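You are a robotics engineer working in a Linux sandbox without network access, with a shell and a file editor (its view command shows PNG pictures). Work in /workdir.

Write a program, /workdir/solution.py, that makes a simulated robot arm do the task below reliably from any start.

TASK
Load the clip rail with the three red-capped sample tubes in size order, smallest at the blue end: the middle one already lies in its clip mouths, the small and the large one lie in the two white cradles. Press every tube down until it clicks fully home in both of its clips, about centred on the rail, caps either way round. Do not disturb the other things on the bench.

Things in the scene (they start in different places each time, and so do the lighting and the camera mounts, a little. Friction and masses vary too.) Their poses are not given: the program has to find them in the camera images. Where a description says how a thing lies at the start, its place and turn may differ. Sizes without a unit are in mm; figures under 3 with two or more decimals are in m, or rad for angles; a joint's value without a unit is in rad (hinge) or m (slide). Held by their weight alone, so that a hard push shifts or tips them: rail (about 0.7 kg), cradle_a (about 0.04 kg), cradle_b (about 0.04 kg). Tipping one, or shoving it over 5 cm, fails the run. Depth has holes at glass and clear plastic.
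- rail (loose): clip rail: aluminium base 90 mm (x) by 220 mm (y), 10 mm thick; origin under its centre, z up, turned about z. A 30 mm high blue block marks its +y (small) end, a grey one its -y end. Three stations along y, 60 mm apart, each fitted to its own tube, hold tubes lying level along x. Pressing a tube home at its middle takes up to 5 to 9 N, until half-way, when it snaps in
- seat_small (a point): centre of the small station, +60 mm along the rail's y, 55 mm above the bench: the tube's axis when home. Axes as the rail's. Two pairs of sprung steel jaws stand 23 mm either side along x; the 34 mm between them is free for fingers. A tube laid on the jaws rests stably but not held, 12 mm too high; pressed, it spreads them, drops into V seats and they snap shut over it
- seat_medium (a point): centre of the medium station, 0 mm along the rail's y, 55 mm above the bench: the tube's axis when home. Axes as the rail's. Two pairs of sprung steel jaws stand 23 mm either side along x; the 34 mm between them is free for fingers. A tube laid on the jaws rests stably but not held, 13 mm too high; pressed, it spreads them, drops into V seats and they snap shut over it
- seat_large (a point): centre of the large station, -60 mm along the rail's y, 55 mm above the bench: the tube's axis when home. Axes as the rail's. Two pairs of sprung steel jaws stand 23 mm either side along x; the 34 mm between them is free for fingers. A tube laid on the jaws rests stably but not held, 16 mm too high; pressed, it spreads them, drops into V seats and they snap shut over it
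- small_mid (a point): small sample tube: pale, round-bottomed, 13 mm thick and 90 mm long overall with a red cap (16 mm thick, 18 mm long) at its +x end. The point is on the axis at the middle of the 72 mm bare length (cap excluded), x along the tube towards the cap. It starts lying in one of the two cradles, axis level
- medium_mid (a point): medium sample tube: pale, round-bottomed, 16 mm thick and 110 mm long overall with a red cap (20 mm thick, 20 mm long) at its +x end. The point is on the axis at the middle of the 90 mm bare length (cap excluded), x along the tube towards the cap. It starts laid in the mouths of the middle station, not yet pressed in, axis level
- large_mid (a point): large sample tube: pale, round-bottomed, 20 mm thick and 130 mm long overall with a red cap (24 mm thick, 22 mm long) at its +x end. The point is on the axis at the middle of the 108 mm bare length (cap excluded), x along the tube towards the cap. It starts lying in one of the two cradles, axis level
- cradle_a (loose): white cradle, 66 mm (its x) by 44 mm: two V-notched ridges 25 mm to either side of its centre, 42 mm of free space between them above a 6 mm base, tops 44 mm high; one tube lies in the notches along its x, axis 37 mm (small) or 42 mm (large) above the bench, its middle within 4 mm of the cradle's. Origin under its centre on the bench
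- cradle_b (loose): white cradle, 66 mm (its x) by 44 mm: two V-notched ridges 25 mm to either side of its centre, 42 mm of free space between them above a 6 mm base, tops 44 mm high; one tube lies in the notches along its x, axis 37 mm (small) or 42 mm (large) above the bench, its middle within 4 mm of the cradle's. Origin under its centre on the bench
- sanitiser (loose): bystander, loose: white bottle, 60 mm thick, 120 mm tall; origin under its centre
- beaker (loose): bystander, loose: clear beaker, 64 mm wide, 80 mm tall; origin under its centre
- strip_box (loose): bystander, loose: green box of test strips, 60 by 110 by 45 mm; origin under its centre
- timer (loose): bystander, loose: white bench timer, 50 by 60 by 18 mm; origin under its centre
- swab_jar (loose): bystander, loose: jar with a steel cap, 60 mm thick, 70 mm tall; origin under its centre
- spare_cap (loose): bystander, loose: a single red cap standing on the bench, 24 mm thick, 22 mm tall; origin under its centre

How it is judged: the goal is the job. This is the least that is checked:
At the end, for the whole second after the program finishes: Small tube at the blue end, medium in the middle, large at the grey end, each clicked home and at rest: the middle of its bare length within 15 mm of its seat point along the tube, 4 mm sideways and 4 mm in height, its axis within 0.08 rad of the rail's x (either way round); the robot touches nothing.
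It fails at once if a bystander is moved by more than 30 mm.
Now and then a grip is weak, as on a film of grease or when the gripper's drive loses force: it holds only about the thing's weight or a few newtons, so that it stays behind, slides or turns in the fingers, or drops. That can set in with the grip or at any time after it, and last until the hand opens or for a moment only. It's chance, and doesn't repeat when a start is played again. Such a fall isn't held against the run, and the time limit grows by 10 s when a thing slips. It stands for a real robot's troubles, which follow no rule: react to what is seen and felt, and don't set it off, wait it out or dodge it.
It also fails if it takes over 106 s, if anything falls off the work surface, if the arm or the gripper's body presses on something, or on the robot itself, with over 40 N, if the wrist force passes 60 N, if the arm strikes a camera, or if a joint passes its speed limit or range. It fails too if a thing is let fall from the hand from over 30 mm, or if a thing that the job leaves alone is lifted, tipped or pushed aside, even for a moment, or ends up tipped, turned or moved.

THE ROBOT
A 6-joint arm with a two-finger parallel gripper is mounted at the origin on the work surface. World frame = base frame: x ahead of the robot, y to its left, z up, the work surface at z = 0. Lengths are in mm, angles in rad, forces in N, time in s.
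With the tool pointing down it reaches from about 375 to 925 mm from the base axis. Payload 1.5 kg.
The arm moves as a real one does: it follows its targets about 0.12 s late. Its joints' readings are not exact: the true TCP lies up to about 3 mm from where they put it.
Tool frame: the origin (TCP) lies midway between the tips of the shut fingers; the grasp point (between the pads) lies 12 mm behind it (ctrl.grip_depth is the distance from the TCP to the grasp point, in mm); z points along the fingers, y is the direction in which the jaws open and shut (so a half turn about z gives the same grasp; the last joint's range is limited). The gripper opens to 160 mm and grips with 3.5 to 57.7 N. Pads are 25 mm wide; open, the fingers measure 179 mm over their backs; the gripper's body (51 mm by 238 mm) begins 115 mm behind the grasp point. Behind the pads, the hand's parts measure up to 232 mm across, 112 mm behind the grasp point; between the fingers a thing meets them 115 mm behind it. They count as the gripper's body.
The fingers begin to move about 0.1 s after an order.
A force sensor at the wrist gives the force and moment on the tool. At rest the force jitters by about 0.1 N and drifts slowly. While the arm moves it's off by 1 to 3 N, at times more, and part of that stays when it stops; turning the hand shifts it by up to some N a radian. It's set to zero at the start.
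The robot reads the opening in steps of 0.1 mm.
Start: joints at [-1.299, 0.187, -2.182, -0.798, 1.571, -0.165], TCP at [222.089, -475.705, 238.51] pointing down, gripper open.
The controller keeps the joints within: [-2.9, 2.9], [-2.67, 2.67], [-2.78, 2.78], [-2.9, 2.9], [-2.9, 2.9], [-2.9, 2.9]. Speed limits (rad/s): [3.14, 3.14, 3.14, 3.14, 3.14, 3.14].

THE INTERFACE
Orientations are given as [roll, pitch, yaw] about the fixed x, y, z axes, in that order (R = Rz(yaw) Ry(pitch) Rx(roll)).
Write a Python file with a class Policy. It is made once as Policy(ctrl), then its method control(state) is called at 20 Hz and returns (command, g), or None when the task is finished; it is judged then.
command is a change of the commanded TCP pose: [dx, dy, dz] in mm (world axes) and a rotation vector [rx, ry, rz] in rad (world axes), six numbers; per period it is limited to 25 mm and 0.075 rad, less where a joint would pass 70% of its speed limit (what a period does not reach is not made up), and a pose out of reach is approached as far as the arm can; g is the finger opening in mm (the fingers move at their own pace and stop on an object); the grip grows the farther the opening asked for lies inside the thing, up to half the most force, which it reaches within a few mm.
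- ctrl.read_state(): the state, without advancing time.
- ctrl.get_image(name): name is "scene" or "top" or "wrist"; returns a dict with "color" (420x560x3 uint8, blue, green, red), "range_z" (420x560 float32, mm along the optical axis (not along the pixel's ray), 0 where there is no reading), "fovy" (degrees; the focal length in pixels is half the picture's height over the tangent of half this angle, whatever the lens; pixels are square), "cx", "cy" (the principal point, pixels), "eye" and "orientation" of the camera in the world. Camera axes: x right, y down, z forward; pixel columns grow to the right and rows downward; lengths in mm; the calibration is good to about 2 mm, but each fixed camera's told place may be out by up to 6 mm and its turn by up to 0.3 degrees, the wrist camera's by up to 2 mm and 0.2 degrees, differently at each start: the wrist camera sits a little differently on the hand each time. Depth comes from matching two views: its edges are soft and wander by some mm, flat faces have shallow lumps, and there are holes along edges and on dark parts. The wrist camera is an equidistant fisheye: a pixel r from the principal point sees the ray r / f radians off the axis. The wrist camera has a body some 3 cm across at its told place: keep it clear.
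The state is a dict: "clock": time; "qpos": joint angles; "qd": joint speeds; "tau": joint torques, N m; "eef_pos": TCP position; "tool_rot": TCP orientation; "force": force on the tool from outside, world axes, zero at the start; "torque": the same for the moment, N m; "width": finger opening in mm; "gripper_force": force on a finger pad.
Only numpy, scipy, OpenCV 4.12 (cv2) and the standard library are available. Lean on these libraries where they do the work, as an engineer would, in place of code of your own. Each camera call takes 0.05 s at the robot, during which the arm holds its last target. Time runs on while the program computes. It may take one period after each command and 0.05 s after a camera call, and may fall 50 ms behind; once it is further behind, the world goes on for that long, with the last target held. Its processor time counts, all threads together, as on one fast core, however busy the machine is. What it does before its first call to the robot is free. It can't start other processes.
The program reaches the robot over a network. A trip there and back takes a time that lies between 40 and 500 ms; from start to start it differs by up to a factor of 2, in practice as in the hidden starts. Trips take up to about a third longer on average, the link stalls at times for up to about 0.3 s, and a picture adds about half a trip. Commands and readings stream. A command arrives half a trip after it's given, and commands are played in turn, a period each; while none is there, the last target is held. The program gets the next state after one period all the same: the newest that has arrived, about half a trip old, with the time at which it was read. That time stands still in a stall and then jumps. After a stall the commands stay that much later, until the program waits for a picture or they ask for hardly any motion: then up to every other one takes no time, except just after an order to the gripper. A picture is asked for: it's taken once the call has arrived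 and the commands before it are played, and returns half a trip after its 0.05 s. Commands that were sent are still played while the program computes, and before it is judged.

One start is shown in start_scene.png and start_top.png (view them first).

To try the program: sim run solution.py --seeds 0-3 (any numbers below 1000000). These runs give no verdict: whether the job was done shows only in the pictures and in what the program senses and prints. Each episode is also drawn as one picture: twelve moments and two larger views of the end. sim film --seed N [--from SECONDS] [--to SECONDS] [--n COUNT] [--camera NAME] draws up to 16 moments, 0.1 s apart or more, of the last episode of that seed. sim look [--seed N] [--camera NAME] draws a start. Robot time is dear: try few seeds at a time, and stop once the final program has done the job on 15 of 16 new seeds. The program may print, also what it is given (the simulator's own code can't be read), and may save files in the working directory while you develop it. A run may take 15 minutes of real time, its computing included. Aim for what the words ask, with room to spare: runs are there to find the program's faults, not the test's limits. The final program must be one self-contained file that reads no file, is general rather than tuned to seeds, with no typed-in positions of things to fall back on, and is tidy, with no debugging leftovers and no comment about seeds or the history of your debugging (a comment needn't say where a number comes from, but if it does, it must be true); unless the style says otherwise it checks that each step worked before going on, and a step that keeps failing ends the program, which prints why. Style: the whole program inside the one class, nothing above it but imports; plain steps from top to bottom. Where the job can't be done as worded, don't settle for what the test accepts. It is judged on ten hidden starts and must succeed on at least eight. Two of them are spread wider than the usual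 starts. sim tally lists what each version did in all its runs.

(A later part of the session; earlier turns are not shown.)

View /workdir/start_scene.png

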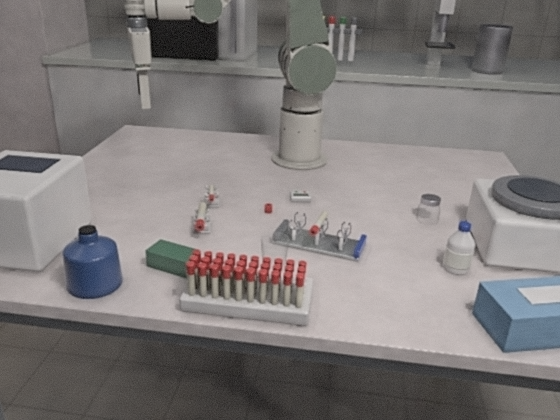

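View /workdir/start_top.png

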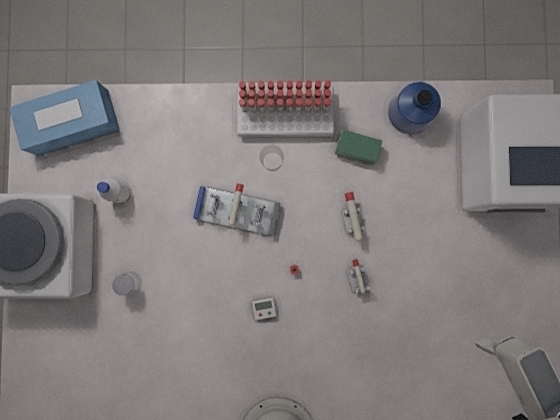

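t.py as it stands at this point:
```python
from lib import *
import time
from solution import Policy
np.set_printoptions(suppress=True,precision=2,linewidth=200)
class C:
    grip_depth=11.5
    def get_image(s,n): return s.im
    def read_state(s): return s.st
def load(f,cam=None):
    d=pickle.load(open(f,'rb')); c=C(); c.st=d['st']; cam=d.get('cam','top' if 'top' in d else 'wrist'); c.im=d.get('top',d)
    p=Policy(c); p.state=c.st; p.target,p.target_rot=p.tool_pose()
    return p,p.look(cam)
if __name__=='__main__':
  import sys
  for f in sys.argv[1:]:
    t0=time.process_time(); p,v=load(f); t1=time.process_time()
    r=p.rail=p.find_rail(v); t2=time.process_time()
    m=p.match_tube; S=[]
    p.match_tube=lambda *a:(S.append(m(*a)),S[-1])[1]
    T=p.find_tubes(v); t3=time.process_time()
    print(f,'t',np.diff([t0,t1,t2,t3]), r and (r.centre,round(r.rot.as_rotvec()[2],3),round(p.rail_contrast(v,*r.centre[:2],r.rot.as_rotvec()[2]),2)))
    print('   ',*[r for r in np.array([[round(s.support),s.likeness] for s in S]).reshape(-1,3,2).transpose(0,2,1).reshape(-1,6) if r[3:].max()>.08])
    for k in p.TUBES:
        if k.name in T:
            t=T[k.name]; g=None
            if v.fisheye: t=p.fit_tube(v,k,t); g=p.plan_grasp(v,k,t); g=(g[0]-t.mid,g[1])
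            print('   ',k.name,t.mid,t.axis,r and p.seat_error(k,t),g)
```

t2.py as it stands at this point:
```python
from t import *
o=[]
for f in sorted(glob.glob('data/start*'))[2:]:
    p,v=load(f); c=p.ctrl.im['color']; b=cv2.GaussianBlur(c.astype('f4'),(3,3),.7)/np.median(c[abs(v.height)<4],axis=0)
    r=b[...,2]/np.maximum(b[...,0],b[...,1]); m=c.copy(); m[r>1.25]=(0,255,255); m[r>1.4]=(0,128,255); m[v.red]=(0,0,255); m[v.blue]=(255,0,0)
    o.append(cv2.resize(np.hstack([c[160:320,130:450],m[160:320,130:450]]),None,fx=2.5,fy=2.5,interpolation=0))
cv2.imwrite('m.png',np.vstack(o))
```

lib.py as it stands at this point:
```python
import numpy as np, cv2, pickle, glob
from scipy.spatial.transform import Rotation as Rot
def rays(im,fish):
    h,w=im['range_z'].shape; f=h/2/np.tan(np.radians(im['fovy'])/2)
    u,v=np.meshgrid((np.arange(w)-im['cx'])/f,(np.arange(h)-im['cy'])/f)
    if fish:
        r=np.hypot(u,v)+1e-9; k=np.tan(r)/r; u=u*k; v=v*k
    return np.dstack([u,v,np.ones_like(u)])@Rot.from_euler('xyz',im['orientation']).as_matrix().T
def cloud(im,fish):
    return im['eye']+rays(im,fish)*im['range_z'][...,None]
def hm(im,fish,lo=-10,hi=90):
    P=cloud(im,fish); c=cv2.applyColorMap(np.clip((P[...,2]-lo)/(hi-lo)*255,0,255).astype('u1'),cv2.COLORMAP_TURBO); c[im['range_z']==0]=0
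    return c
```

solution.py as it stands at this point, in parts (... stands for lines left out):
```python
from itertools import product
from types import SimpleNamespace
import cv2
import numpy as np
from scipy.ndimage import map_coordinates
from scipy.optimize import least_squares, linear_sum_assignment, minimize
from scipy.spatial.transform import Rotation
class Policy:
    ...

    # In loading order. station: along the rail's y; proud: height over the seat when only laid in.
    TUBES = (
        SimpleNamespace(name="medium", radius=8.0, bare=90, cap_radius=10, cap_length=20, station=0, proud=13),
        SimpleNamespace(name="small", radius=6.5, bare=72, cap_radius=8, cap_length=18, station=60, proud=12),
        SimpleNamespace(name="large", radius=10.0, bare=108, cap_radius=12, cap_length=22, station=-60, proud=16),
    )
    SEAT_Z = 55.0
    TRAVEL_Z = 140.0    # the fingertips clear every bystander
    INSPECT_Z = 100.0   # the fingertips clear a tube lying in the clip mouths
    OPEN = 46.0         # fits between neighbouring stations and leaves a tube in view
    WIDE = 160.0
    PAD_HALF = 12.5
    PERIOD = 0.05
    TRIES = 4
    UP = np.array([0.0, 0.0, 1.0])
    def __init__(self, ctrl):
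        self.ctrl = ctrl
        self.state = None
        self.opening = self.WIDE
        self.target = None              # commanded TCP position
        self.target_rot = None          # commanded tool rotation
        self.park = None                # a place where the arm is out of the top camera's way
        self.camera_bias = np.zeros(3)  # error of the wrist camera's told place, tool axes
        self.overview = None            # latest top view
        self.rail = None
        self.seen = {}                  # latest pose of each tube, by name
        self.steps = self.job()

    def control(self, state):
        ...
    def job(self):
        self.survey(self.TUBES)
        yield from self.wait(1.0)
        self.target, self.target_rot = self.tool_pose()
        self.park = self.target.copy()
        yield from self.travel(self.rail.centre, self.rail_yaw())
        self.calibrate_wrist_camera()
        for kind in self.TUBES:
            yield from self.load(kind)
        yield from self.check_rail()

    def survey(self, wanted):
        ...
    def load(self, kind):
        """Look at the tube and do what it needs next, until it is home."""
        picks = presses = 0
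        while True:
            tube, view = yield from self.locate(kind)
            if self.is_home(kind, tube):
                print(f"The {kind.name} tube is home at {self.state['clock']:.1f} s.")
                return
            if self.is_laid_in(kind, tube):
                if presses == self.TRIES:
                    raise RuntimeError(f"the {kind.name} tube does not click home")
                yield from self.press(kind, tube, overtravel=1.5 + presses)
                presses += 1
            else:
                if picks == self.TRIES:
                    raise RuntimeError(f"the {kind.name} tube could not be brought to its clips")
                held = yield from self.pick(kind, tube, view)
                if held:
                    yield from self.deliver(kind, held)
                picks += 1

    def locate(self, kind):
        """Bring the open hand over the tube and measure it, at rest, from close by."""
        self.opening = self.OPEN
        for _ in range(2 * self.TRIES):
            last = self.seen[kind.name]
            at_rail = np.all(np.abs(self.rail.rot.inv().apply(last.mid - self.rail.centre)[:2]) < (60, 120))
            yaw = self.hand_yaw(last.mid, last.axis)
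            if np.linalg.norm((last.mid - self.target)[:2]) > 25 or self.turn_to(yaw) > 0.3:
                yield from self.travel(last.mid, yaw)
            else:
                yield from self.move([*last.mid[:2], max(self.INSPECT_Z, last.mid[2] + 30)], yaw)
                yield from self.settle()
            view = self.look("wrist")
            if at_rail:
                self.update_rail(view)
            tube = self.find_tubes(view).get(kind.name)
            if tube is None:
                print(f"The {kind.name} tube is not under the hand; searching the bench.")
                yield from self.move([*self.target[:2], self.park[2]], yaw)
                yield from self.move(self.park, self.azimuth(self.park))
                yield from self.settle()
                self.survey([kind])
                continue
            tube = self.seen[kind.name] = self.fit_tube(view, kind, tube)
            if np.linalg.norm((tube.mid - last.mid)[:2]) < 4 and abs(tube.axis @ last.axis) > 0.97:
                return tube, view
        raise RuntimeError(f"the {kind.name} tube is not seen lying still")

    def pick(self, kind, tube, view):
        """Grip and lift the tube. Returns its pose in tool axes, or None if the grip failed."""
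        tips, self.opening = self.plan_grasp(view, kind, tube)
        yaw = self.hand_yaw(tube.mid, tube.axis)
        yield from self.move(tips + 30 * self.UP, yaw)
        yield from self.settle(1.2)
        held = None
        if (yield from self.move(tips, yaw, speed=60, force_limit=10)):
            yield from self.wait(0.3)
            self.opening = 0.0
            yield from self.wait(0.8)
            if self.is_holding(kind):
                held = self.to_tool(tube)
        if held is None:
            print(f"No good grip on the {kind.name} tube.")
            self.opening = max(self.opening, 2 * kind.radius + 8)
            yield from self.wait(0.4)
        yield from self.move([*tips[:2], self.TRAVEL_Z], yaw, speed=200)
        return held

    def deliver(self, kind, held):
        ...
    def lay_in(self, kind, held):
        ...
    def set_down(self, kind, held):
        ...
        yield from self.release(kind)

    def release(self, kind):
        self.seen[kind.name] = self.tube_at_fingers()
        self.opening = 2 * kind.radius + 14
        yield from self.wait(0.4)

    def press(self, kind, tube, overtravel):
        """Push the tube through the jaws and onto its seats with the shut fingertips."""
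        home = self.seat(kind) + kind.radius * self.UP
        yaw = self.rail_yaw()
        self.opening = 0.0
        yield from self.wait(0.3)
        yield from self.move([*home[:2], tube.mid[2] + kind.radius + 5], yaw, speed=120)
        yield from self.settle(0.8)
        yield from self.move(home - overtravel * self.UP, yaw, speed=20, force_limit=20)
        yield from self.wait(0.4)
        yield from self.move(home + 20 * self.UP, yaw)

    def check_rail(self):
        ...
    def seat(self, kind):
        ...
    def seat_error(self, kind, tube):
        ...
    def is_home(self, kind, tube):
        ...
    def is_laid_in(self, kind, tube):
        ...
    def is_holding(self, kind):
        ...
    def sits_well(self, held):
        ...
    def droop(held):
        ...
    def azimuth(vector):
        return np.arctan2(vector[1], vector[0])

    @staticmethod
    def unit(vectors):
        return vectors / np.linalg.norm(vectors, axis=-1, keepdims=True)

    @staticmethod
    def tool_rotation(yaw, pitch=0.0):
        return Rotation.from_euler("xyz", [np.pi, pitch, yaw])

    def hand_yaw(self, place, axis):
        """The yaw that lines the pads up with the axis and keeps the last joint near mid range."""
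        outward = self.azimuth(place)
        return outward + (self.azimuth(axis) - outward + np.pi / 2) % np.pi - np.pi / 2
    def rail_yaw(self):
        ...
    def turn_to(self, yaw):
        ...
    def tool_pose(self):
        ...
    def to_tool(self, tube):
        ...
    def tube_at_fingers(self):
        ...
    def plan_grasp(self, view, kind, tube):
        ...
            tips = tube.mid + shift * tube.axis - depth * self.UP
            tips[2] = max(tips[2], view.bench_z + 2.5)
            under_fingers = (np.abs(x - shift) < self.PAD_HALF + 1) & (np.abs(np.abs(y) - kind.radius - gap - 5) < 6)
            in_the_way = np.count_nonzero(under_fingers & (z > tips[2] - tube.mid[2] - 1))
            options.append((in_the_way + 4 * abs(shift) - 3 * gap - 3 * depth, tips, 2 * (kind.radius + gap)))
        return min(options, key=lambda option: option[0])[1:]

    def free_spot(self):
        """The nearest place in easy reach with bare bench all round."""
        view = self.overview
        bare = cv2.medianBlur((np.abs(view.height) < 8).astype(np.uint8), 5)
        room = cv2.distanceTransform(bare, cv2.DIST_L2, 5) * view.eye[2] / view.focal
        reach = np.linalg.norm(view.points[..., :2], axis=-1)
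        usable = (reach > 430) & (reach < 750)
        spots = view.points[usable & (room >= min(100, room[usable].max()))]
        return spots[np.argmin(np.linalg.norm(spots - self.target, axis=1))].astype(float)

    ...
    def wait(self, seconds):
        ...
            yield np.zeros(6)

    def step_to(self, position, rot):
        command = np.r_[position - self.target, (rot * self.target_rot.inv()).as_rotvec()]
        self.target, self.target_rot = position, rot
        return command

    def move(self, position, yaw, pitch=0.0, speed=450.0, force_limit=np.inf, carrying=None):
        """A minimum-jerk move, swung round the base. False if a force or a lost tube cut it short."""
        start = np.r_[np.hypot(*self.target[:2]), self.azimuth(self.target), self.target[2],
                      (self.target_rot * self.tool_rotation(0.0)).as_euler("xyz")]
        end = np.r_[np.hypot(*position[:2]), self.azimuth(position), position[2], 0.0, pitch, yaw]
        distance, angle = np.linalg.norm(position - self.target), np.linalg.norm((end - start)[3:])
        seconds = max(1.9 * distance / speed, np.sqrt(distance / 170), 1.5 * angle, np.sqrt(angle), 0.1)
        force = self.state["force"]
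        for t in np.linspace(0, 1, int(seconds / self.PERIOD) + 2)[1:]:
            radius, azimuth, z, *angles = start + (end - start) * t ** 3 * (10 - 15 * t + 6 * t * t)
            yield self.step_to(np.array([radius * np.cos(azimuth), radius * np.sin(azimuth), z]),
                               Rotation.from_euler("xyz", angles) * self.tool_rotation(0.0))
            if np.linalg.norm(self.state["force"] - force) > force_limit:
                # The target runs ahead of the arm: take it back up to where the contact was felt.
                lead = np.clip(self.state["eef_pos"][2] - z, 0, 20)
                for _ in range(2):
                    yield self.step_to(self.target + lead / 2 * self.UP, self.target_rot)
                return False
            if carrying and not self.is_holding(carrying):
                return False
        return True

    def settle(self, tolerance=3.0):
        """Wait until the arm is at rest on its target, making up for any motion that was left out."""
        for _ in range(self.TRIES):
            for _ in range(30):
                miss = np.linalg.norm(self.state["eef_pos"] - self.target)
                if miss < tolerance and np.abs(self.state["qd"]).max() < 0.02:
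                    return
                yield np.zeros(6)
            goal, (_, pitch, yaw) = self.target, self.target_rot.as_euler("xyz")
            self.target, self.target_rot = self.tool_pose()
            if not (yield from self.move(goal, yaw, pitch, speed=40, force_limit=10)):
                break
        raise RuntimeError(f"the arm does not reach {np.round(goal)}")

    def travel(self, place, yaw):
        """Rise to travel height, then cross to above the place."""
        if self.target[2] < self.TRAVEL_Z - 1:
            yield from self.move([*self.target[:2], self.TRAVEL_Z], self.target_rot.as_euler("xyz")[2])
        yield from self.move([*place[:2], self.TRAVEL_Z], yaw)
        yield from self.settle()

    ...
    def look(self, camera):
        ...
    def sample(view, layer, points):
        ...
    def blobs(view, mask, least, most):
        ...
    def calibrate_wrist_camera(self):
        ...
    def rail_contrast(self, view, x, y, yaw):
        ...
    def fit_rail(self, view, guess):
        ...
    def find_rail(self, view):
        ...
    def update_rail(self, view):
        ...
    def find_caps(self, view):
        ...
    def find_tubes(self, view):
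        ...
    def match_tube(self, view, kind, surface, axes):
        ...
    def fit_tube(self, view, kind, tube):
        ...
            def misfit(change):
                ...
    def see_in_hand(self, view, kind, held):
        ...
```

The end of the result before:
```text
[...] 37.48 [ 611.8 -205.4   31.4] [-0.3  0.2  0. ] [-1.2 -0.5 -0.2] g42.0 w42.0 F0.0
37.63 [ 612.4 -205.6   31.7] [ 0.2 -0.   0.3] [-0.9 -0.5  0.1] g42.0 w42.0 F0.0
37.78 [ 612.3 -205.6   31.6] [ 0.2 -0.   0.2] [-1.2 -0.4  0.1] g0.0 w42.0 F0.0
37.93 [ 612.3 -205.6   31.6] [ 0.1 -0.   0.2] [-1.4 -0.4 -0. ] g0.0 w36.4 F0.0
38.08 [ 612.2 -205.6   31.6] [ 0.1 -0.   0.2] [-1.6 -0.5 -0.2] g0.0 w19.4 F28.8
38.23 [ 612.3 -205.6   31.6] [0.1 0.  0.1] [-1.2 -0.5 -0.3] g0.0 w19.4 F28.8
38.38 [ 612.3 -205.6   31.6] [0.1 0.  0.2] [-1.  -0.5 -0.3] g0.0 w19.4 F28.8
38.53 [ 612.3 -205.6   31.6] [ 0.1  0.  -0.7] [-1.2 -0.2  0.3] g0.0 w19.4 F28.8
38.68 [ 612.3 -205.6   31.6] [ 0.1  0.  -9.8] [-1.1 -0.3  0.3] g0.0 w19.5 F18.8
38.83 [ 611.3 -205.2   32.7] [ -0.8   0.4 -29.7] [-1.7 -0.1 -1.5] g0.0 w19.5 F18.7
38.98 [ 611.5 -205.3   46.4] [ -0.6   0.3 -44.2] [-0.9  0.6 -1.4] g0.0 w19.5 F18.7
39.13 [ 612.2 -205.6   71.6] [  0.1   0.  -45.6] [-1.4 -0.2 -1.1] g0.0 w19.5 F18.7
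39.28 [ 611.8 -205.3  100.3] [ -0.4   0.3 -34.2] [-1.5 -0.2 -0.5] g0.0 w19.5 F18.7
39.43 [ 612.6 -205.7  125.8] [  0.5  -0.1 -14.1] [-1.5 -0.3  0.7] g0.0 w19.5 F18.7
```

```bash
cd /workdir; cat > t2.py <<'E'
from t import *
for f in sorted(glob.glob('data/start*')):
    p,v=load(f); P=v.points; H=v.height
    for name,m in (('right',(P[...,1]<-440)&(P[...,0]>400)),('left',(P[...,1]>440)&(P[...,0]<620))):
        print(name,[(h,np.percentile(abs(P[m&(H>h)][:,:2]),.5,axis=0).round()) for h in (125,150,180) if (m&(H>h)).sum()>20],np.nanpercentile(H[m],99).round(),end=' ')
    print()
E
python3 t2.py; for s in $(seq 10 33); do sim look --seed $s --camera top; done | cut -d' ' -f2 > l.txt; python3 -c "
import cv2,numpy as np
im=[cv2.imread(l.strip())[80:350,50:520] for l in open('l.txt')]
cv2.imwrite('m.png',np.vstack([np.hstack(im[i:i+4]) for i in range(0,24,4)]))"
```

View /workdir/m.png

```text
right [(125, array([592., 487.], dtype=float32)), (150, array([592., 487.], dtype=float32)), (180, array([596., 490.], dtype=float32))] 194.0 left [(125, array([384., 504.], dtype=float32)), (150, array([415., 520.], dtype=float32))] 166.0 
right [(125, array([588., 481.], dtype=float32)), (150, array([589., 482.], dtype=float32)), (180, array([592., 485.], dtype=float32))] 194.0 left [(125, array([376., 509.], dtype=float32)), (150, array([411., 523.], dtype=float32))] 165.0 
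right [(125, array([590., 487.], dtype=float32)), (150, array([590., 488.], dtype=float32)), (180, array([593., 490.], dtype=float32))] 194.0 left [(125, array([384., 504.], dtype=float32)), (150, array([417., 515.], dtype=float32))] 166.0 
right [(125, array([588., 487.], dtype=float32)), (150, array([589., 487.], dtype=float32)), (180, array([592., 490.], dtype=float32))] 194.0 left [(125, array([384., 503.], dtype=float32)), (150, array([414., 517.], dtype=float32))] 166.0 
right [(125, array([584., 486.], dtype=float32)), (150, array([584., 486.], dtype=float32)), (180, array([587., 490.], dtype=float32))] 195.0 left [(125, array([378., 504.], dtype=float32)), (150, array([411., 517.], dtype=float32))] 166.0 
right [(125, array([591., 491.], dtype=float32)), (150, array([592., 492.], dtype=float32)), (180, array([595., 494.], dtype=float32))] 196.0 left [(125, array([380., 501.], dtype=float32)), (150, array([412., 516.], dtype=float32))] 166.0
```

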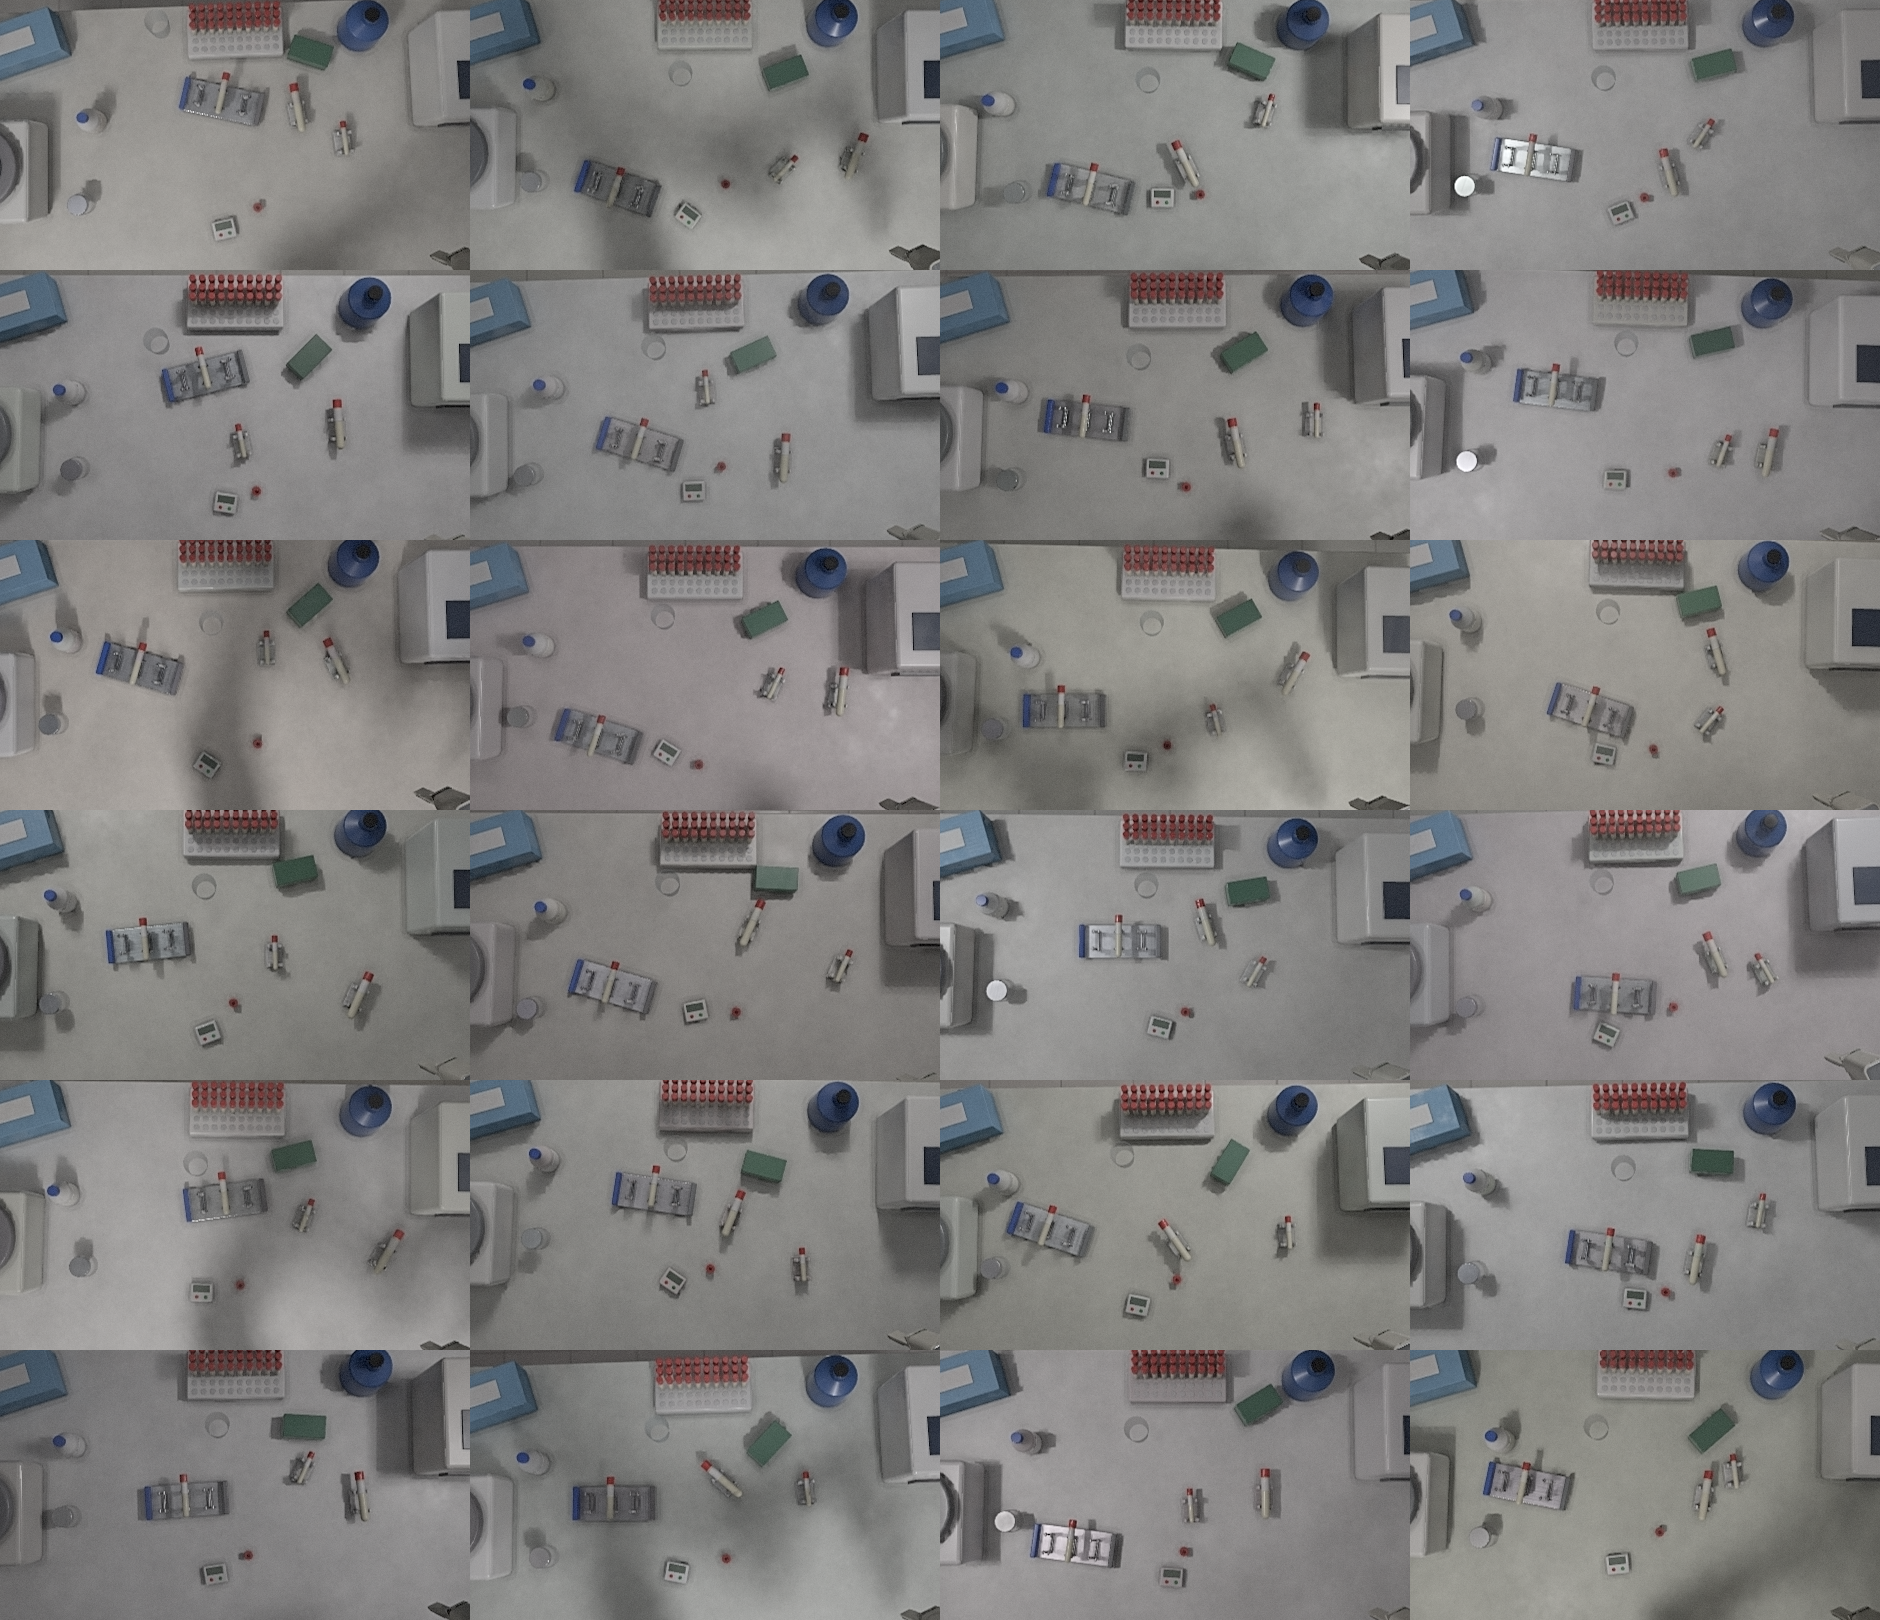

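```bash
cd /workdir; cat > ed.py <<'E'
def edit(pairs,f='solution.py'):
    s=open(f).read()
    for a,b in pairs:
        assert s.count(a)==1,(s.count(a),a)
        s=s.replace(a,b)
    open(f,'w').write(s)
E
python3 - <<'E'
from ed import edit
edit([
("    SEAT_Z = 55.0\n","    SEAT_Z = 55.0\n    PARK = np.array([222.089, -475.705, 238.51])  # the arm's start target, out of the top camera's way\n"),
("self.target = None              # commanded","self.target = self.PARK         # commanded"),
("        self.park = None                # a place where the arm is out of the top camera's way\n",""),
("""        self.survey(self.TUBES)
        yield from self.wait(1.0)
        self.target, self.target_rot = self.tool_pose()
        self.park = self.target.copy()
""","""        self.target_rot = self.tool_rotation(self.state["tool_rot"][2])
        self.survey(self.TUBES)
"""),
("        self.calibrate_wrist_camera()\n","        self.calibrate_wrist_camera()\n        self.opening = self.OPEN\n        yield from self.wait(0.3)\n"),
("self.park[2]], yaw)","self.PARK[2]], yaw)"),
("self.move(self.park, self.azimuth(self.park))","self.move(self.PARK, self.azimuth(self.PARK))"),
("self.press(kind, tube, overtravel=1.5 + presses)","self.press(kind, tube, seat_force=6 + 4 * presses)"),
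("def press(self, kind, tube, overtravel)","def press(self, kind, tube, seat_force)"),
("through the jaws and onto its seats with the shut fingertips.","through the jaws with the shut fingertips, then creep on until its seats push back."),
("""        yield from self.move(home - overtravel * self.UP, yaw, speed=20, force_limit=20)
        yield from self.wait(0.4)
""","""        unloaded = self.state["force"][2]
        if (yield from self.move(home, yaw, speed=22, force_limit=20)):
            while self.state["force"][2] - unloaded < seat_force and self.target[2] > home[2] - 7:
                yield self.step_to(self.target - 0.25 * self.UP, self.target_rot)
"""),
("""        yield from self.move(tips + 30 * self.UP, yaw)
        yield from self.settle(1.2)
        held = None
        if (yield from self.move(tips, yaw, speed=60, force_limit=10)):""",
"""        lean = self.plan_lean(tips, yaw)
        tips += self.tool_rotation(yaw, roll=lean).apply([0, 0, tube.mid[2] - tips[2]]) * [1, 1, 0]
        tips[2] = max(tips[2], view.bench_z + 2.5 + abs(lean) * (self.opening / 2 + 10))
        yield from self.move(tips + 30 * self.UP, yaw, roll=lean)
        yield from self.settle(1.2)
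        held = None
        if (yield from self.move(tips, yaw, roll=lean, speed=60, force_limit=10)):"""),
("self.TRAVEL_Z], yaw, speed=200)","self.TRAVEL_Z], yaw, roll=lean, speed=200)"),
("""    def tool_rotation(yaw, pitch=0.0):
        return Rotation.from_euler("xyz", [np.pi, pitch, yaw])""","""    def tool_rotation(yaw, pitch=0.0, roll=0.0):
        return Rotation.from_euler("xyz", [np.pi + roll, pitch, yaw])

    def target_angles(self):
        \"\"\"The commanded roll, pitch and yaw, counted from pointing straight down.\"\"\"
        return (self.target_rot * self.tool_rotation(0.0)).as_euler("xyz")"""),
("def move(self, position, yaw, pitch=0.0, speed","def move(self, position, yaw, pitch=0.0, roll=0.0, speed"),
("""self.target[2],
                      (self.target_rot * self.tool_rotation(0.0)).as_euler("xyz")]""","self.target[2], self.target_angles()]"),
("position[2], 0.0, pitch, yaw]","position[2], roll, pitch, yaw]"),
("""goal, (_, pitch, yaw) = self.target, self.target_rot.as_euler("xyz")""","goal, (roll, pitch, yaw) = self.target, self.target_angles()"),
("self.move(goal, yaw, pitch, speed","self.move(goal, yaw, pitch, roll, speed"),
("""self.target_rot.as_euler("xyz")[2])""","self.target_angles()[2])"),
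("    def free_spot(self):","""    def plan_lean(self, tips, yaw):
        \"\"\"The least lean about the tube's axis that keeps the gripper's wide body off tall things.\"\"\"
        view = self.overview
        tall = view.points[(view.height > 100) & (view.height < self.PARK[2] - 15)]
        for lean in (0.0, 0.15, -0.15, 0.3, -0.3, 0.45, -0.45):
            x, y, z = ((tall - tips) @ self.tool_rotation(yaw, roll=lean).as_matrix()).T
            if np.count_nonzero((np.abs(x) < 36) & (np.abs(y) < 130) & (z < -120)) < 4:
                return lean
        raise RuntimeError("there is no room for the gripper over the tube")

    def free_spot(self):"""),
])
E
cat solution.py devtail.py > dev.py; sim run dev.py --seeds 10,12,28,32
```

```text
seed 10: ran (52.83 s, 0.83 s of it while the program computed)
  peaks (forces smoothed over 0.04 s; joint_speed as a share of its limit): {'wrist_N': 12.16, 'joint_speed': 0.37}
  printed:
    tag r498.56
    5.0 #2 loc medium [676.44  22.58  66.39] [ 0.97 -0.24 -0.  ] err [ 3.52  0.04 13.48  0.  ] rail [673.03  23.44  -2.09]
    9.0       press peak [ 4.63  1.29 11.06]
    9.8 #3 loc medium [675.78  22.93  52.86] [ 0.97 -0.24 -0.  ] err [2.42 0.34 0.07 0.01] rail [673.5   23.82  -2.07]
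    The medium tube is home at 9.8 s.
    12.6 #4 loc small [ 553.74 -298.9    34.85] [1.   0.09 0.  ] err [ 42.34 401.61  18.08   0.32] rail [673.5   23.82  -2.07]
    17.3       pick peak [0.76 1.2  2.07]
    17.7 #5   held [ -0.87  -0.5  -11.77] [1. 0. 0.] w 12.3 F 28.8
    20.1 #6   held [ -1.13  -0.19 -11.82] [ 1.   -0.    0.01] w 12.3 F 28.8
    23.6       lay peak [1.25 2.12 2.73]
    24.5 #7 loc small [689.4   81.34  64.28] [ 0.97 -0.24 -0.  ] err [ 1.11  0.2  11.42  0.  ] rail [674.13  23.51  -2.14]
    28.5       press peak [ 4.13  1.2  11.32]
    29.3 #8 loc small [689.95  81.59  52.71] [ 0.97 -0.24 -0.  ] err [1.2  0.01 0.15 0.  ] rail [674.58  23.59  -2.14]
    The small tube is home at 29.3 s.
    31.9 #9 loc large [ 635.21 -179.27   39.79] [0.99 0.15 0.  ] err [  9.8  146.41  13.07   0.38] rail [674.58  23.59  -2.14]
    36.7       pick peak [1.86 1.16 4.58]
    37.1 #10   held [ -0.81  -0.51 -11.57] [ 1. -0.  0.] w 19.4 F 28.8
    38.9 #11   held [ -0.74  -0.61 -11.59] [ 1. -0.  0.] w 19.4 F 28.8
    42.3       lay peak [1.05 1.2  2.2 ]
    43.1 #12 loc large [659.39 -34.37  68.84] [ 0.97 -0.24 -0.  ] err [ 0.15  0.25 15.88  0.  ] rail [674.07  23.54  -2.04]
    47.5       press peak [ 4.17  0.82 12.18]
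    48.3 #13 loc large [658.4  -33.98  52.81] [ 0.97 -0.24 -0.  ] err [2.34 0.45 0.14 0.01] rail [674.46  23.41  -2.05]
    The large tube is home at 48.3 s.
    Done: all three tubes are home.
seed 12: ran (52.75 s, 0.94 s of it while the program computed)
  peaks (forces smoothed over 0.04 s; joint_speed as a share of its limit): {'wrist_N': 13.6, 'joint_speed': 0.56}
  printed:
    tag r510.69
    4.8 #2 loc medium [423.17 190.78  69.74] [ 0.98 -0.21 -0.  ] err [ 4.61  0.05 13.13  0.01] rail [418.66 191.74   1.61]
    9.2       press peak [ 3.63  0.74 13.2 ]
    9.9 #3 loc medium [422.16 191.59  56.27] [ 0.98 -0.21 -0.  ] err [2.51 0.1  0.34 0.01] rail [419.7  192.04   1.61]
    The medium tube is home at 9.9 s.
    13.0 #4 loc small [ 622.59 -263.84   37.89] [ 0.96 -0.3  -0.  ] err [298.05 460.2   18.72   0.08] rail [419.7  192.04   1.61]
    17.5       pick peak [0.87 0.86 1.98]
    17.8 #5   held [ -0.59   0.05 -11.4 ] [ 1.   -0.01  0.01] w 12.3 F 28.8
    20.6 #6   held [ -0.27  -0.11 -11.56] [ 1.   -0.01  0.01] w 12.3 F 28.8
    24.3       lay peak [0.92 2.11 2.77]
    25.0 #7 loc small [433.5  251.41  67.7 ] [ 0.98 -0.21 -0.01] err [ 0.3   0.75 11.18  0.01] rail [420.24 193.66   1.51]
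    29.2       press peak [ 2.43  1.11 11.96]
    29.9 #8 loc small [434.01 251.97  56.22] [ 0.98 -0.22 -0.  ] err [0.4  0.96 0.28 0.01] rail [421.16 194.35   1.5 ]
    The small tube is home at 29.9 s.
    32.4 #9 loc large [478.31 -58.76  43.29] [0.9  0.44 0.  ] err [112.49 173.83  13.21   0.63] rail [421.16 194.35   1.5 ]
    36.9       pick peak [0.81 0.7  2.  ]
    37.2 #10   held [ -0.68  -0.39 -11.43] [ 1. -0.  0.] w 19.4 F 28.8
    38.9 #11   held [ -0.4   -0.27 -11.57] [1. 0. 0.] w 19.4 F 28.8
    42.7       lay peak [0.91 0.68 2.36]
    43.4 #12 loc large [406.25 135.41  72.34] [ 0.97 -0.22 -0.  ] err [ 1.18  0.   15.63  0.01] rail [420.49 193.71   1.7 ]
    47.8       press peak [ 3.56  0.84 13.36]
    48.5 #13 loc large [404.73 136.06  56.37] [ 0.98 -0.22 -0.  ] err [3.72 0.2  0.32 0.01] rail [420.97 193.72   1.69]
    The large tube is home at 48.5 s.
    Done: all three tubes are home.
seed 28: ran (62.35 s, 0.84 s of it while the program computed)
  peaks (forces smoothed over 0.04 s; joint_speed as a share of its limit): {'wrist_N': 8.98, 'joint_speed': 0.61}
  printed:
    tag r492.23
    6.6 #3 loc medium [543.35 299.79  65.75] [ 0.95 -0.31 -0.  ] err [ 2.21  0.25 13.79  0.01] rail [545.37 298.85  -3.03]
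    10.2       press peak [3.42 0.99 8.72]
    10.9 #4 loc medium [544.46 299.59  52.19] [ 0.95 -0.32 -0.  ] err [1.47 0.15 0.19 0.  ] rail [545.9  299.27  -3.  ]
    The medium tube is home at 10.9 s.
    14.8 #5 loc small [ 521.41 -340.22   33.84] [1.   0.03 0.  ] err [178.26 674.63  18.17   0.34] rail [545.9  299.27  -3.  ]
    19.6       pick peak [0.86 0.81 2.17]
    19.9 #6   held [ -1.09   0.12 -12.1 ] [ 1.   -0.01  0.  ] w 12.3 F 28.8
    23.3 #7   held [ -0.83   0.15 -12.2 ] [ 1.   -0.01  0.  ] w 12.3 F 28.8
    26.7       lay peak [1.28 1.85 3.1 ]
    27.5 #8 loc small [566.13 355.43  63.58] [ 0.95 -0.32 -0.  ] err [ 1.21  0.4  11.75  0.  ] rail [546.15 299.26  -3.17]
    31.1       press peak [2.69 1.6  8.41]
    31.9 #9 loc small [566.53 355.97  52.06] [ 0.95 -0.32 -0.  ] err [0.67 0.29 0.18 0.01] rail [546.8  299.62  -3.12]
    The small tube is home at 31.9 s.
    35.9 #11 loc large [502.19 -43.4   39.47] [0.82 0.57 0.  ] err [ 67.43 279.27  12.42   0.8 ] rail [546.8  299.62  -3.12]
    40.4       pick peak [0.82 0.69 1.49]
    40.7 #12   held [  0.    0.  -11.5] [0. 0. 1.] w 0.5 F 0.0
    The large tube slipped out of the fingers.
    41.9 #13 loc large [502.26 -42.81  38.92] [0.83 0.56 0.  ] err [ 67.31 278.68  12.97   0.8 ] rail [546.8  299.62  -3.12]
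    46.7       pick peak [0.77 1.22 1.87]
    47.1 #14   held [ -1.07  -0.33 -12.37] [ 1. -0. -0.] w 19.4 F 28.8
    49.1 #15   held [ -1.17   0.03 -11.97] [ 1. -0.  0.] w 19.4 F 28.8
    52.8       lay peak [0.85 0.9  4.27]
    53.5 #16 loc large [527.98 242.5   68.41] [ 0.95 -0.32 -0.  ] err [ 0.44  0.17 16.34  0.01] rail [546.36 299.8   -2.93]
    57.3       press peak [2.89 0.92 8.97]
    58.0 #17 loc large [526.44 243.26  52.26] [ 0.95 -0.32 -0.  ] err [1.4  0.47 0.21 0.01] rail [546.41 299.36  -2.95]
    The large tube is home at 58.0 s.
    Done: all three tubes are home.
seed 32: ran (57.63 s, 0.83 s of it while the program computed)
  peaks (forces smoothed over 0.04 s; joint_speed as a share of its limit): {'wrist_N': 17.31, 'joint_speed': 0.34}
  printed:
    tag r516.71
    6.2 #3 loc medium [416.38 254.11  68.73] [ 0.99 -0.12 -0.  ] err [ 4.27  0.05 13.43  0.  ] rail [412.15 254.66   0.3 ]
    10.4       press peak [ 3.71  1.46 13.99]
    11.2 #4 loc medium [415.69 254.82  55.24] [ 0.99 -0.12 -0.01] err [2.62 0.45 0.03 0.01] rail [413.15 255.58   0.28]
    The medium tube is home at 11.2 s.
    15.0 #6 loc small [509.77 -53.54  37.14] [1.   0.08 0.  ] err [133.05 355.28  18.14   0.2 ] rail [413.15 255.58   0.28]
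    19.5       pick peak [0.74 1.04 1.94]
    19.8 #7   held [ -0.66  -0.14 -11.7 ] [ 1.   -0.    0.01] w 12.3 F 28.8
    22.1 #8   held [ -0.45  -0.14 -11.75] [1.   0.   0.01] w 12.3 F 28.8
    25.8       lay peak [0.82 1.79 3.4 ]
    26.5 #9 loc small [421.44 315.15  66.57] [ 0.99 -0.12 -0.  ] err [ 0.66  1.03 11.33  0.01] rail [413.42 256.72   0.24]
    30.8       press peak [ 3.45  2.93 16.74]
    31.7 #10 loc small [422.26 316.41  55.03] [ 0.99 -0.14 -0.  ] err [0.31 1.17 0.17 0.01] rail [414.77 258.07   0.2 ]
    The small tube is home at 31.7 s.
    36.5 #12 loc large [ 539.66 -245.28   41.94] [1.   0.01 0.  ] err [190.57 422.32  13.26   0.14] rail [414.77 258.07   0.2 ]
    40.9       pick peak [1.04 0.99 2.76]
    41.2 #13   held [ -0.51  -0.49 -11.37] [1. 0. 0.] w 19.4 F 28.9
    43.8 #14   held [ -0.18  -0.55 -11.7 ] [1. 0. 0.] w 19.4 F 28.8
    47.4       lay peak [0.9  0.83 3.67]
    48.1 #15 loc large [406.47 197.57  71.29] [ 0.99 -0.13 -0.  ] err [ 0.39  0.2  15.91  0.01] rail [414.52 256.83   0.38]
    52.5       press peak [ 3.98  1.22 15.43]
    53.3 #16 loc large [404.69 198.24  55.25] [ 0.99 -0.13 -0.  ] err [3.42 0.13 0.14 0.  ] rail [415.56 257.22   0.38]
    The large tube is home at 53.3 s.
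    Done: all three tubes are home.
seed 10 drawn, picture: /workdir/pics/film_12_10.png
seed 12 drawn, picture: /workdir/pics/film_12_12.png
seed 28 drawn, picture: /workdir/pics/film_12_28.png
seed 32 drawn, picture: /workdir/pics/film_12_32.png
4 run
```

```bash
cd /workdir; python3 - <<'E'
from ed import edit
edit([("seat_force=6 + 4 * presses","seat_force=4 + 5 * presses"),("self.target - 0.25 * self.UP","self.target - 0.2 * self.UP")])
E
cat > inj_drop.py <<'E'

Dev=Policy
class Policy(Dev):
    done=(); openfor=0
    def control(s,st):
        r=super().control(st)
        if r and s.openfor>0: s.openfor-=1; return r[0],s.w+4
        return r
    def move(s,pos,*a,**k):
        kind=k.get('carrying'); g=super().move(pos,*a,**k)
        while True:
            try: c=next(g)
            except StopIteration as e: return e.value
            if kind and kind.name not in s.done and np.linalg.norm(s.target-pos)<{'small':SM,'large':LG}[kind.name]:
                s.done+=(kind.name,); s.openfor=5; s.w=s.state['width']; print(s.T(),'INJECT')
            yield c
E
cat > inj_tilt.py <<'E'

Dev=Policy
class Policy(Dev):
    done=(); extra=0
    def pick(s,kind,*a):
        if kind.name not in s.done: s.done+=(kind.name,); s.extra={'small':SM,'large':LG}[kind.name]
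        r=yield from super().pick(kind,*a); e=s.extra; s.extra=0
        if e: yield from s.move(s.target,s.target_angles()[2])
        return r
    def move(s,pos,yaw,pitch=0.,*a,**k):
        if s.extra: pos=np.array(pos)+s.tool_rotation(yaw,s.extra).apply([0,0,8])+[0,0,11.5]
        return super().move(pos,yaw,pitch+s.extra,*a,**k)
E
(cat solution.py devtail.py inj_drop.py; echo "SM,LG=250,-1") > d1.py; (cat solution.py devtail.py inj_tilt.py; echo "SM,LG=0.25,-0.6") > d2.py; sim run d1.py --seeds 13; sim run d2.py --seeds 14
```

```text
seed 13: ran (2.48 s, 0.1 s of it while the program computed)
  peaks (forces smoothed over 0.04 s; joint_speed as a share of its limit): {'wrist_N': 0.12, 'joint_speed': 0.0}
  printed:
    tag r526.29
    Stopped: the top camera does not show the rail.
1 run
seed 14: stopped at 37.96 s: the arm or the gripper's body pressed on something with over 40 N (arm forearm on table_c0) (37.96 s, 0.55 s of it while the program computed)
  peaks (forces smoothed over 0.04 s; joint_speed as a share of its limit): {'wrist_N': 9.5, 'joint_speed': 0.7}
  printed:
    tag r531.43
    6.0 #3 loc medium [671.47  61.33  68.38] [ 0.97  0.25 -0.  ] err [ 3.43  0.03 13.12  0.01] rail [668.14  60.47   0.26]
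    10.7       press peak [2.75 0.8  9.55]
    11.5 #4 loc medium [669.38  60.72  55.04] [ 0.97  0.25 -0.  ] err [1.36 0.6  0.18 0.  ] rail [667.92  60.95   0.23]
    The medium tube is home at 11.5 s.
    13.9 #5 loc small [486.58 -35.42  37.54] [0.98 0.21 0.  ] err [199.88 107.1   17.69   0.05] rail [667.92  60.95   0.23]
    18.5       pick peak [1.86 0.89 2.09]
    19.5 #6   held [-0.49 -0.58 -7.78] [ 0.97 -0.   -0.24] w 12.3 F 28.8
    21.4 #7   held [-1.68 -1.03 -6.65] [ 0.97  0.01 -0.23] w 12.3 F 28.8
    24.8       lay peak [1.44 1.21 1.88]
    25.7 #8 loc small [654.82 119.03  66.46] [ 0.97  0.26 -0.  ] err [ 1.87  1.08 11.2   0.  ] rail [668.07  61.59   0.26]
    30.3       press peak [1.73 1.9  8.4 ]
    31.1 #9 loc small [653.32 118.85  54.95] [ 0.97  0.25 -0.  ] err [0.43 1.25 0.35 0.  ] rail [667.78  61.9    0.29]
    The small tube is home at 31.1 s.
    34.1 #10 loc large [ 529.49 -287.68   42.13] [1.   0.08 0.  ] err [222.29 243.18  13.17   0.18] rail [667.78  61.9    0.29]
seed 14 drawn, picture: /workdir/pics/film_14_14.png
1 run
```

```bash
cd /workdir; python3 t.py data/r526.29_0*; cat > t2.py <<'E'
from t import *
p,v=load('data/r526.29_00.pk'); im=p.ctrl.im; m=im['color'].copy(); m[v.blue]=(255,0,0)
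cv2.imwrite('m.png',cv2.resize(np.hstack([x[170:290,100:250] for x in (im['color'],m,hm(im,0))]),None,fx=4,fy=4,interpolation=0))
rc=p.rail_contrast; S=[]; p.rail_contrast=lambda *a:(S.append(rc(*a)),S[-1])[1]; p.find_rail(v); print(max(S+[0]))
E
python3 t2.py; sim film --seed 14 --from 34 --to 38 --n 12
```

View /workdir/m.png

```text
data/r526.29_00.pk t [0.01 0.   0.03] None
    [32.   40.   23.    0.15  0.48  0.  ] [47.   37.   37.    0.54  0.46  0.13] [52.   40.   53.    0.72  0.69  0.48]
    medium [509.97 276.53  70.77] [ 0.99 -0.16  0.07] None None
    small [ 561.26 -173.3    38.72] [ 0.84 -0.54  0.  ] None None
    large [456.12 -89.47  47.72] [0.97 0.26 0.  ] None None
data/r526.29_01.pk t [0.01 0.   0.03] None
    [25.   36.   18.    0.08  0.42  0.  ] [46.   38.   36.    0.44  0.53  0.15] [51.   41.   58.    0.7   0.68  0.59]
    medium [510.31 278.43  71.42] [ 0.98 -0.21  0.07] None None
    small [ 561.63 -173.38   38.13] [ 0.84 -0.54  0.  ] None None
    large [457.16 -89.48  47.68] [0.97 0.26 0.  ] None None
data/r526.29_02.pk t [0.01 0.   0.03] None
    [26.   36.   18.    0.08  0.4   0.  ] [42.   37.   34.    0.35  0.53  0.12] [48.   38.   49.    0.64  0.63  0.44]
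    medium [509.5  274.92  70.25] [ 0.99 -0.1   0.07] None None
    small [ 562.55 -173.01   41.08] [ 0.84 -0.54 -0.07] None None
    large [455.77 -86.03  46.24] [0.98 0.21 0.  ] None None
data/r526.29_03.pk t [0.01 0.   0.03] None
    [29.   38.   20.    0.13  0.51  0.  ] [49.   40.   38.    0.55  0.59  0.17] [52.   40.   50.    0.7   0.65  0.48]
    medium [509.61 275.96  73.04] [ 0.99 -0.16  0.  ] None None
    small [ 563.34 -171.86   38.16] [ 0.81 -0.59  0.  ] None None
    large [456.95 -88.84  47.71] [0.97 0.26 0.  ] None None
0
picture: /workdir/pics/part_0_14.png
```

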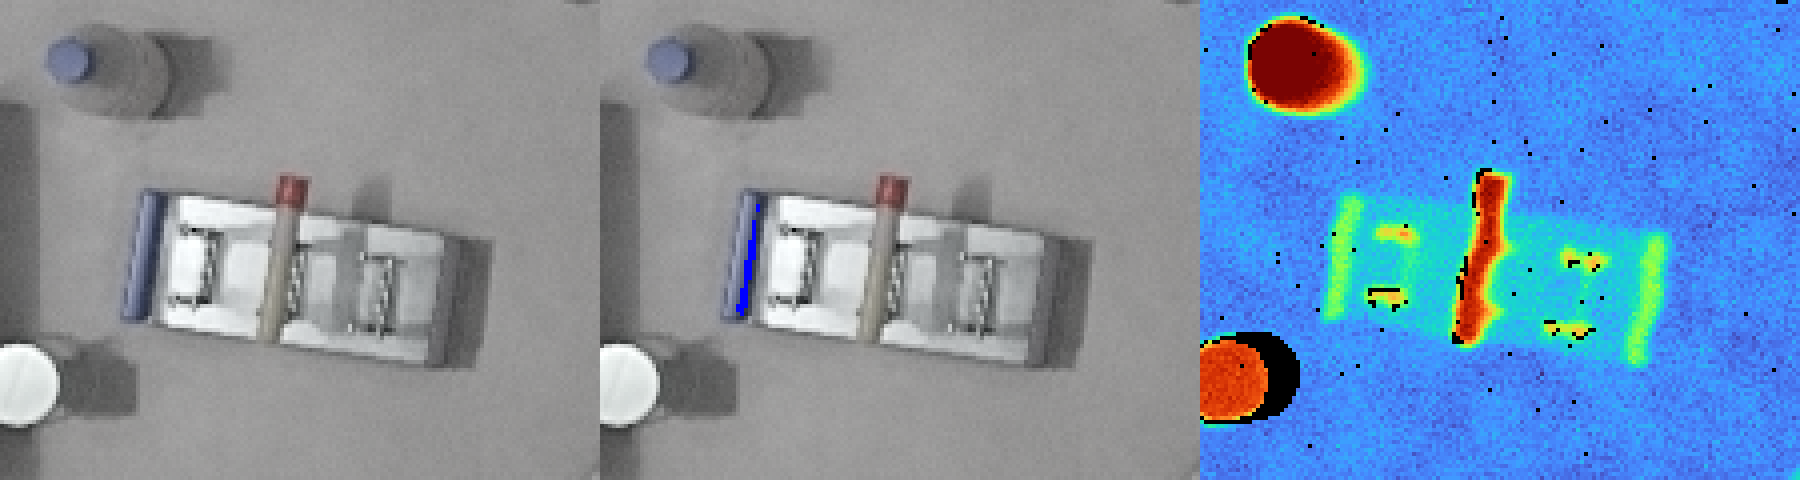

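View /workdir/pics/part_0_14.png

```bash
cd /workdir; python3 - <<'E'
from lib import *
from scipy.optimize import least_squares
L=sum((pickle.load(open(f,'rb'))[::10] for f in glob.glob('data/r*_log.pk')),[])
q=np.array([l['qpos'] for l in L]); p=np.array([l['eef_pos'] for l in L]); r=np.hypot(p[:,0],p[:,1])
print(q.min(0),q.max(0))
for i in np.argsort(p[:,2])[:60:6]: print(q[i].round(2),r[i].round(),p[i,2].round())
i=np.argmin(r);print(q[i].round(2),r[i].round(),p[i,2].round())
E
```

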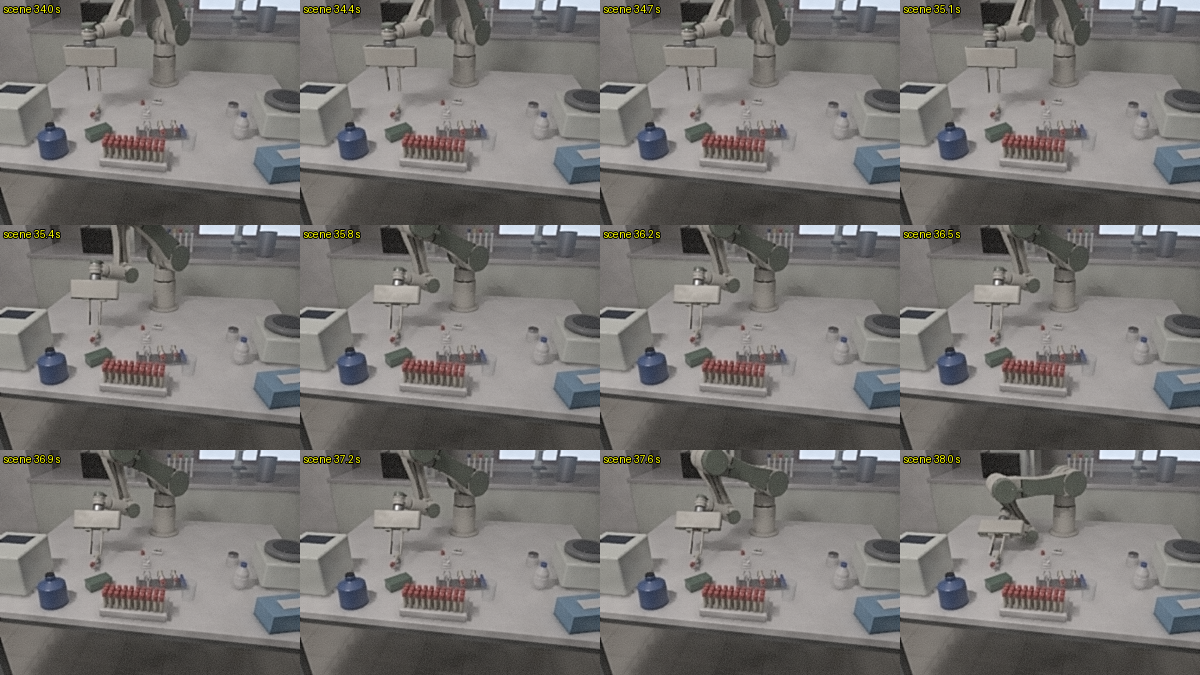

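```text
[-1.29921003  0.18688605 -2.6162128  -1.7311684   1.56237066 -0.8664272 ] [ 0.4797003   0.88609846 -1.74982442 -0.79185292  1.57287427  0.76070443]
[-0.72  0.85 -2.01 -1.28  1.57 -0.75] 623.0 23.0
[-0.27  0.79 -2.35 -1.57  1.57 -0.35] 513.0 26.0
[-0.78  0.79 -2.29 -1.51  1.57 -0.59] 533.0 27.0
[-0.26  0.78 -2.38 -1.59  1.57 -0.87] 504.0 28.0
[-0.26  0.78 -2.38 -1.58  1.57 -0.87] 504.0 30.0
[-0.46  0.84 -1.93 -1.21  1.57 -0.32] 646.0 32.0
[-0.63  0.82 -1.99 -1.24  1.57 -0.72] 629.0 35.0
[-0.46  0.81 -1.94 -1.18  1.57 -0.32] 645.0 44.0
[-0.63  0.78 -1.99 -1.19  1.57 -0.72] 627.0 52.0
[ 0.48  0.7  -2.32 -1.46  1.57  0.61] 527.0 55.0
[ 0.12  0.63 -2.62 -1.67  1.57  0.35] 427.0 72.0
```

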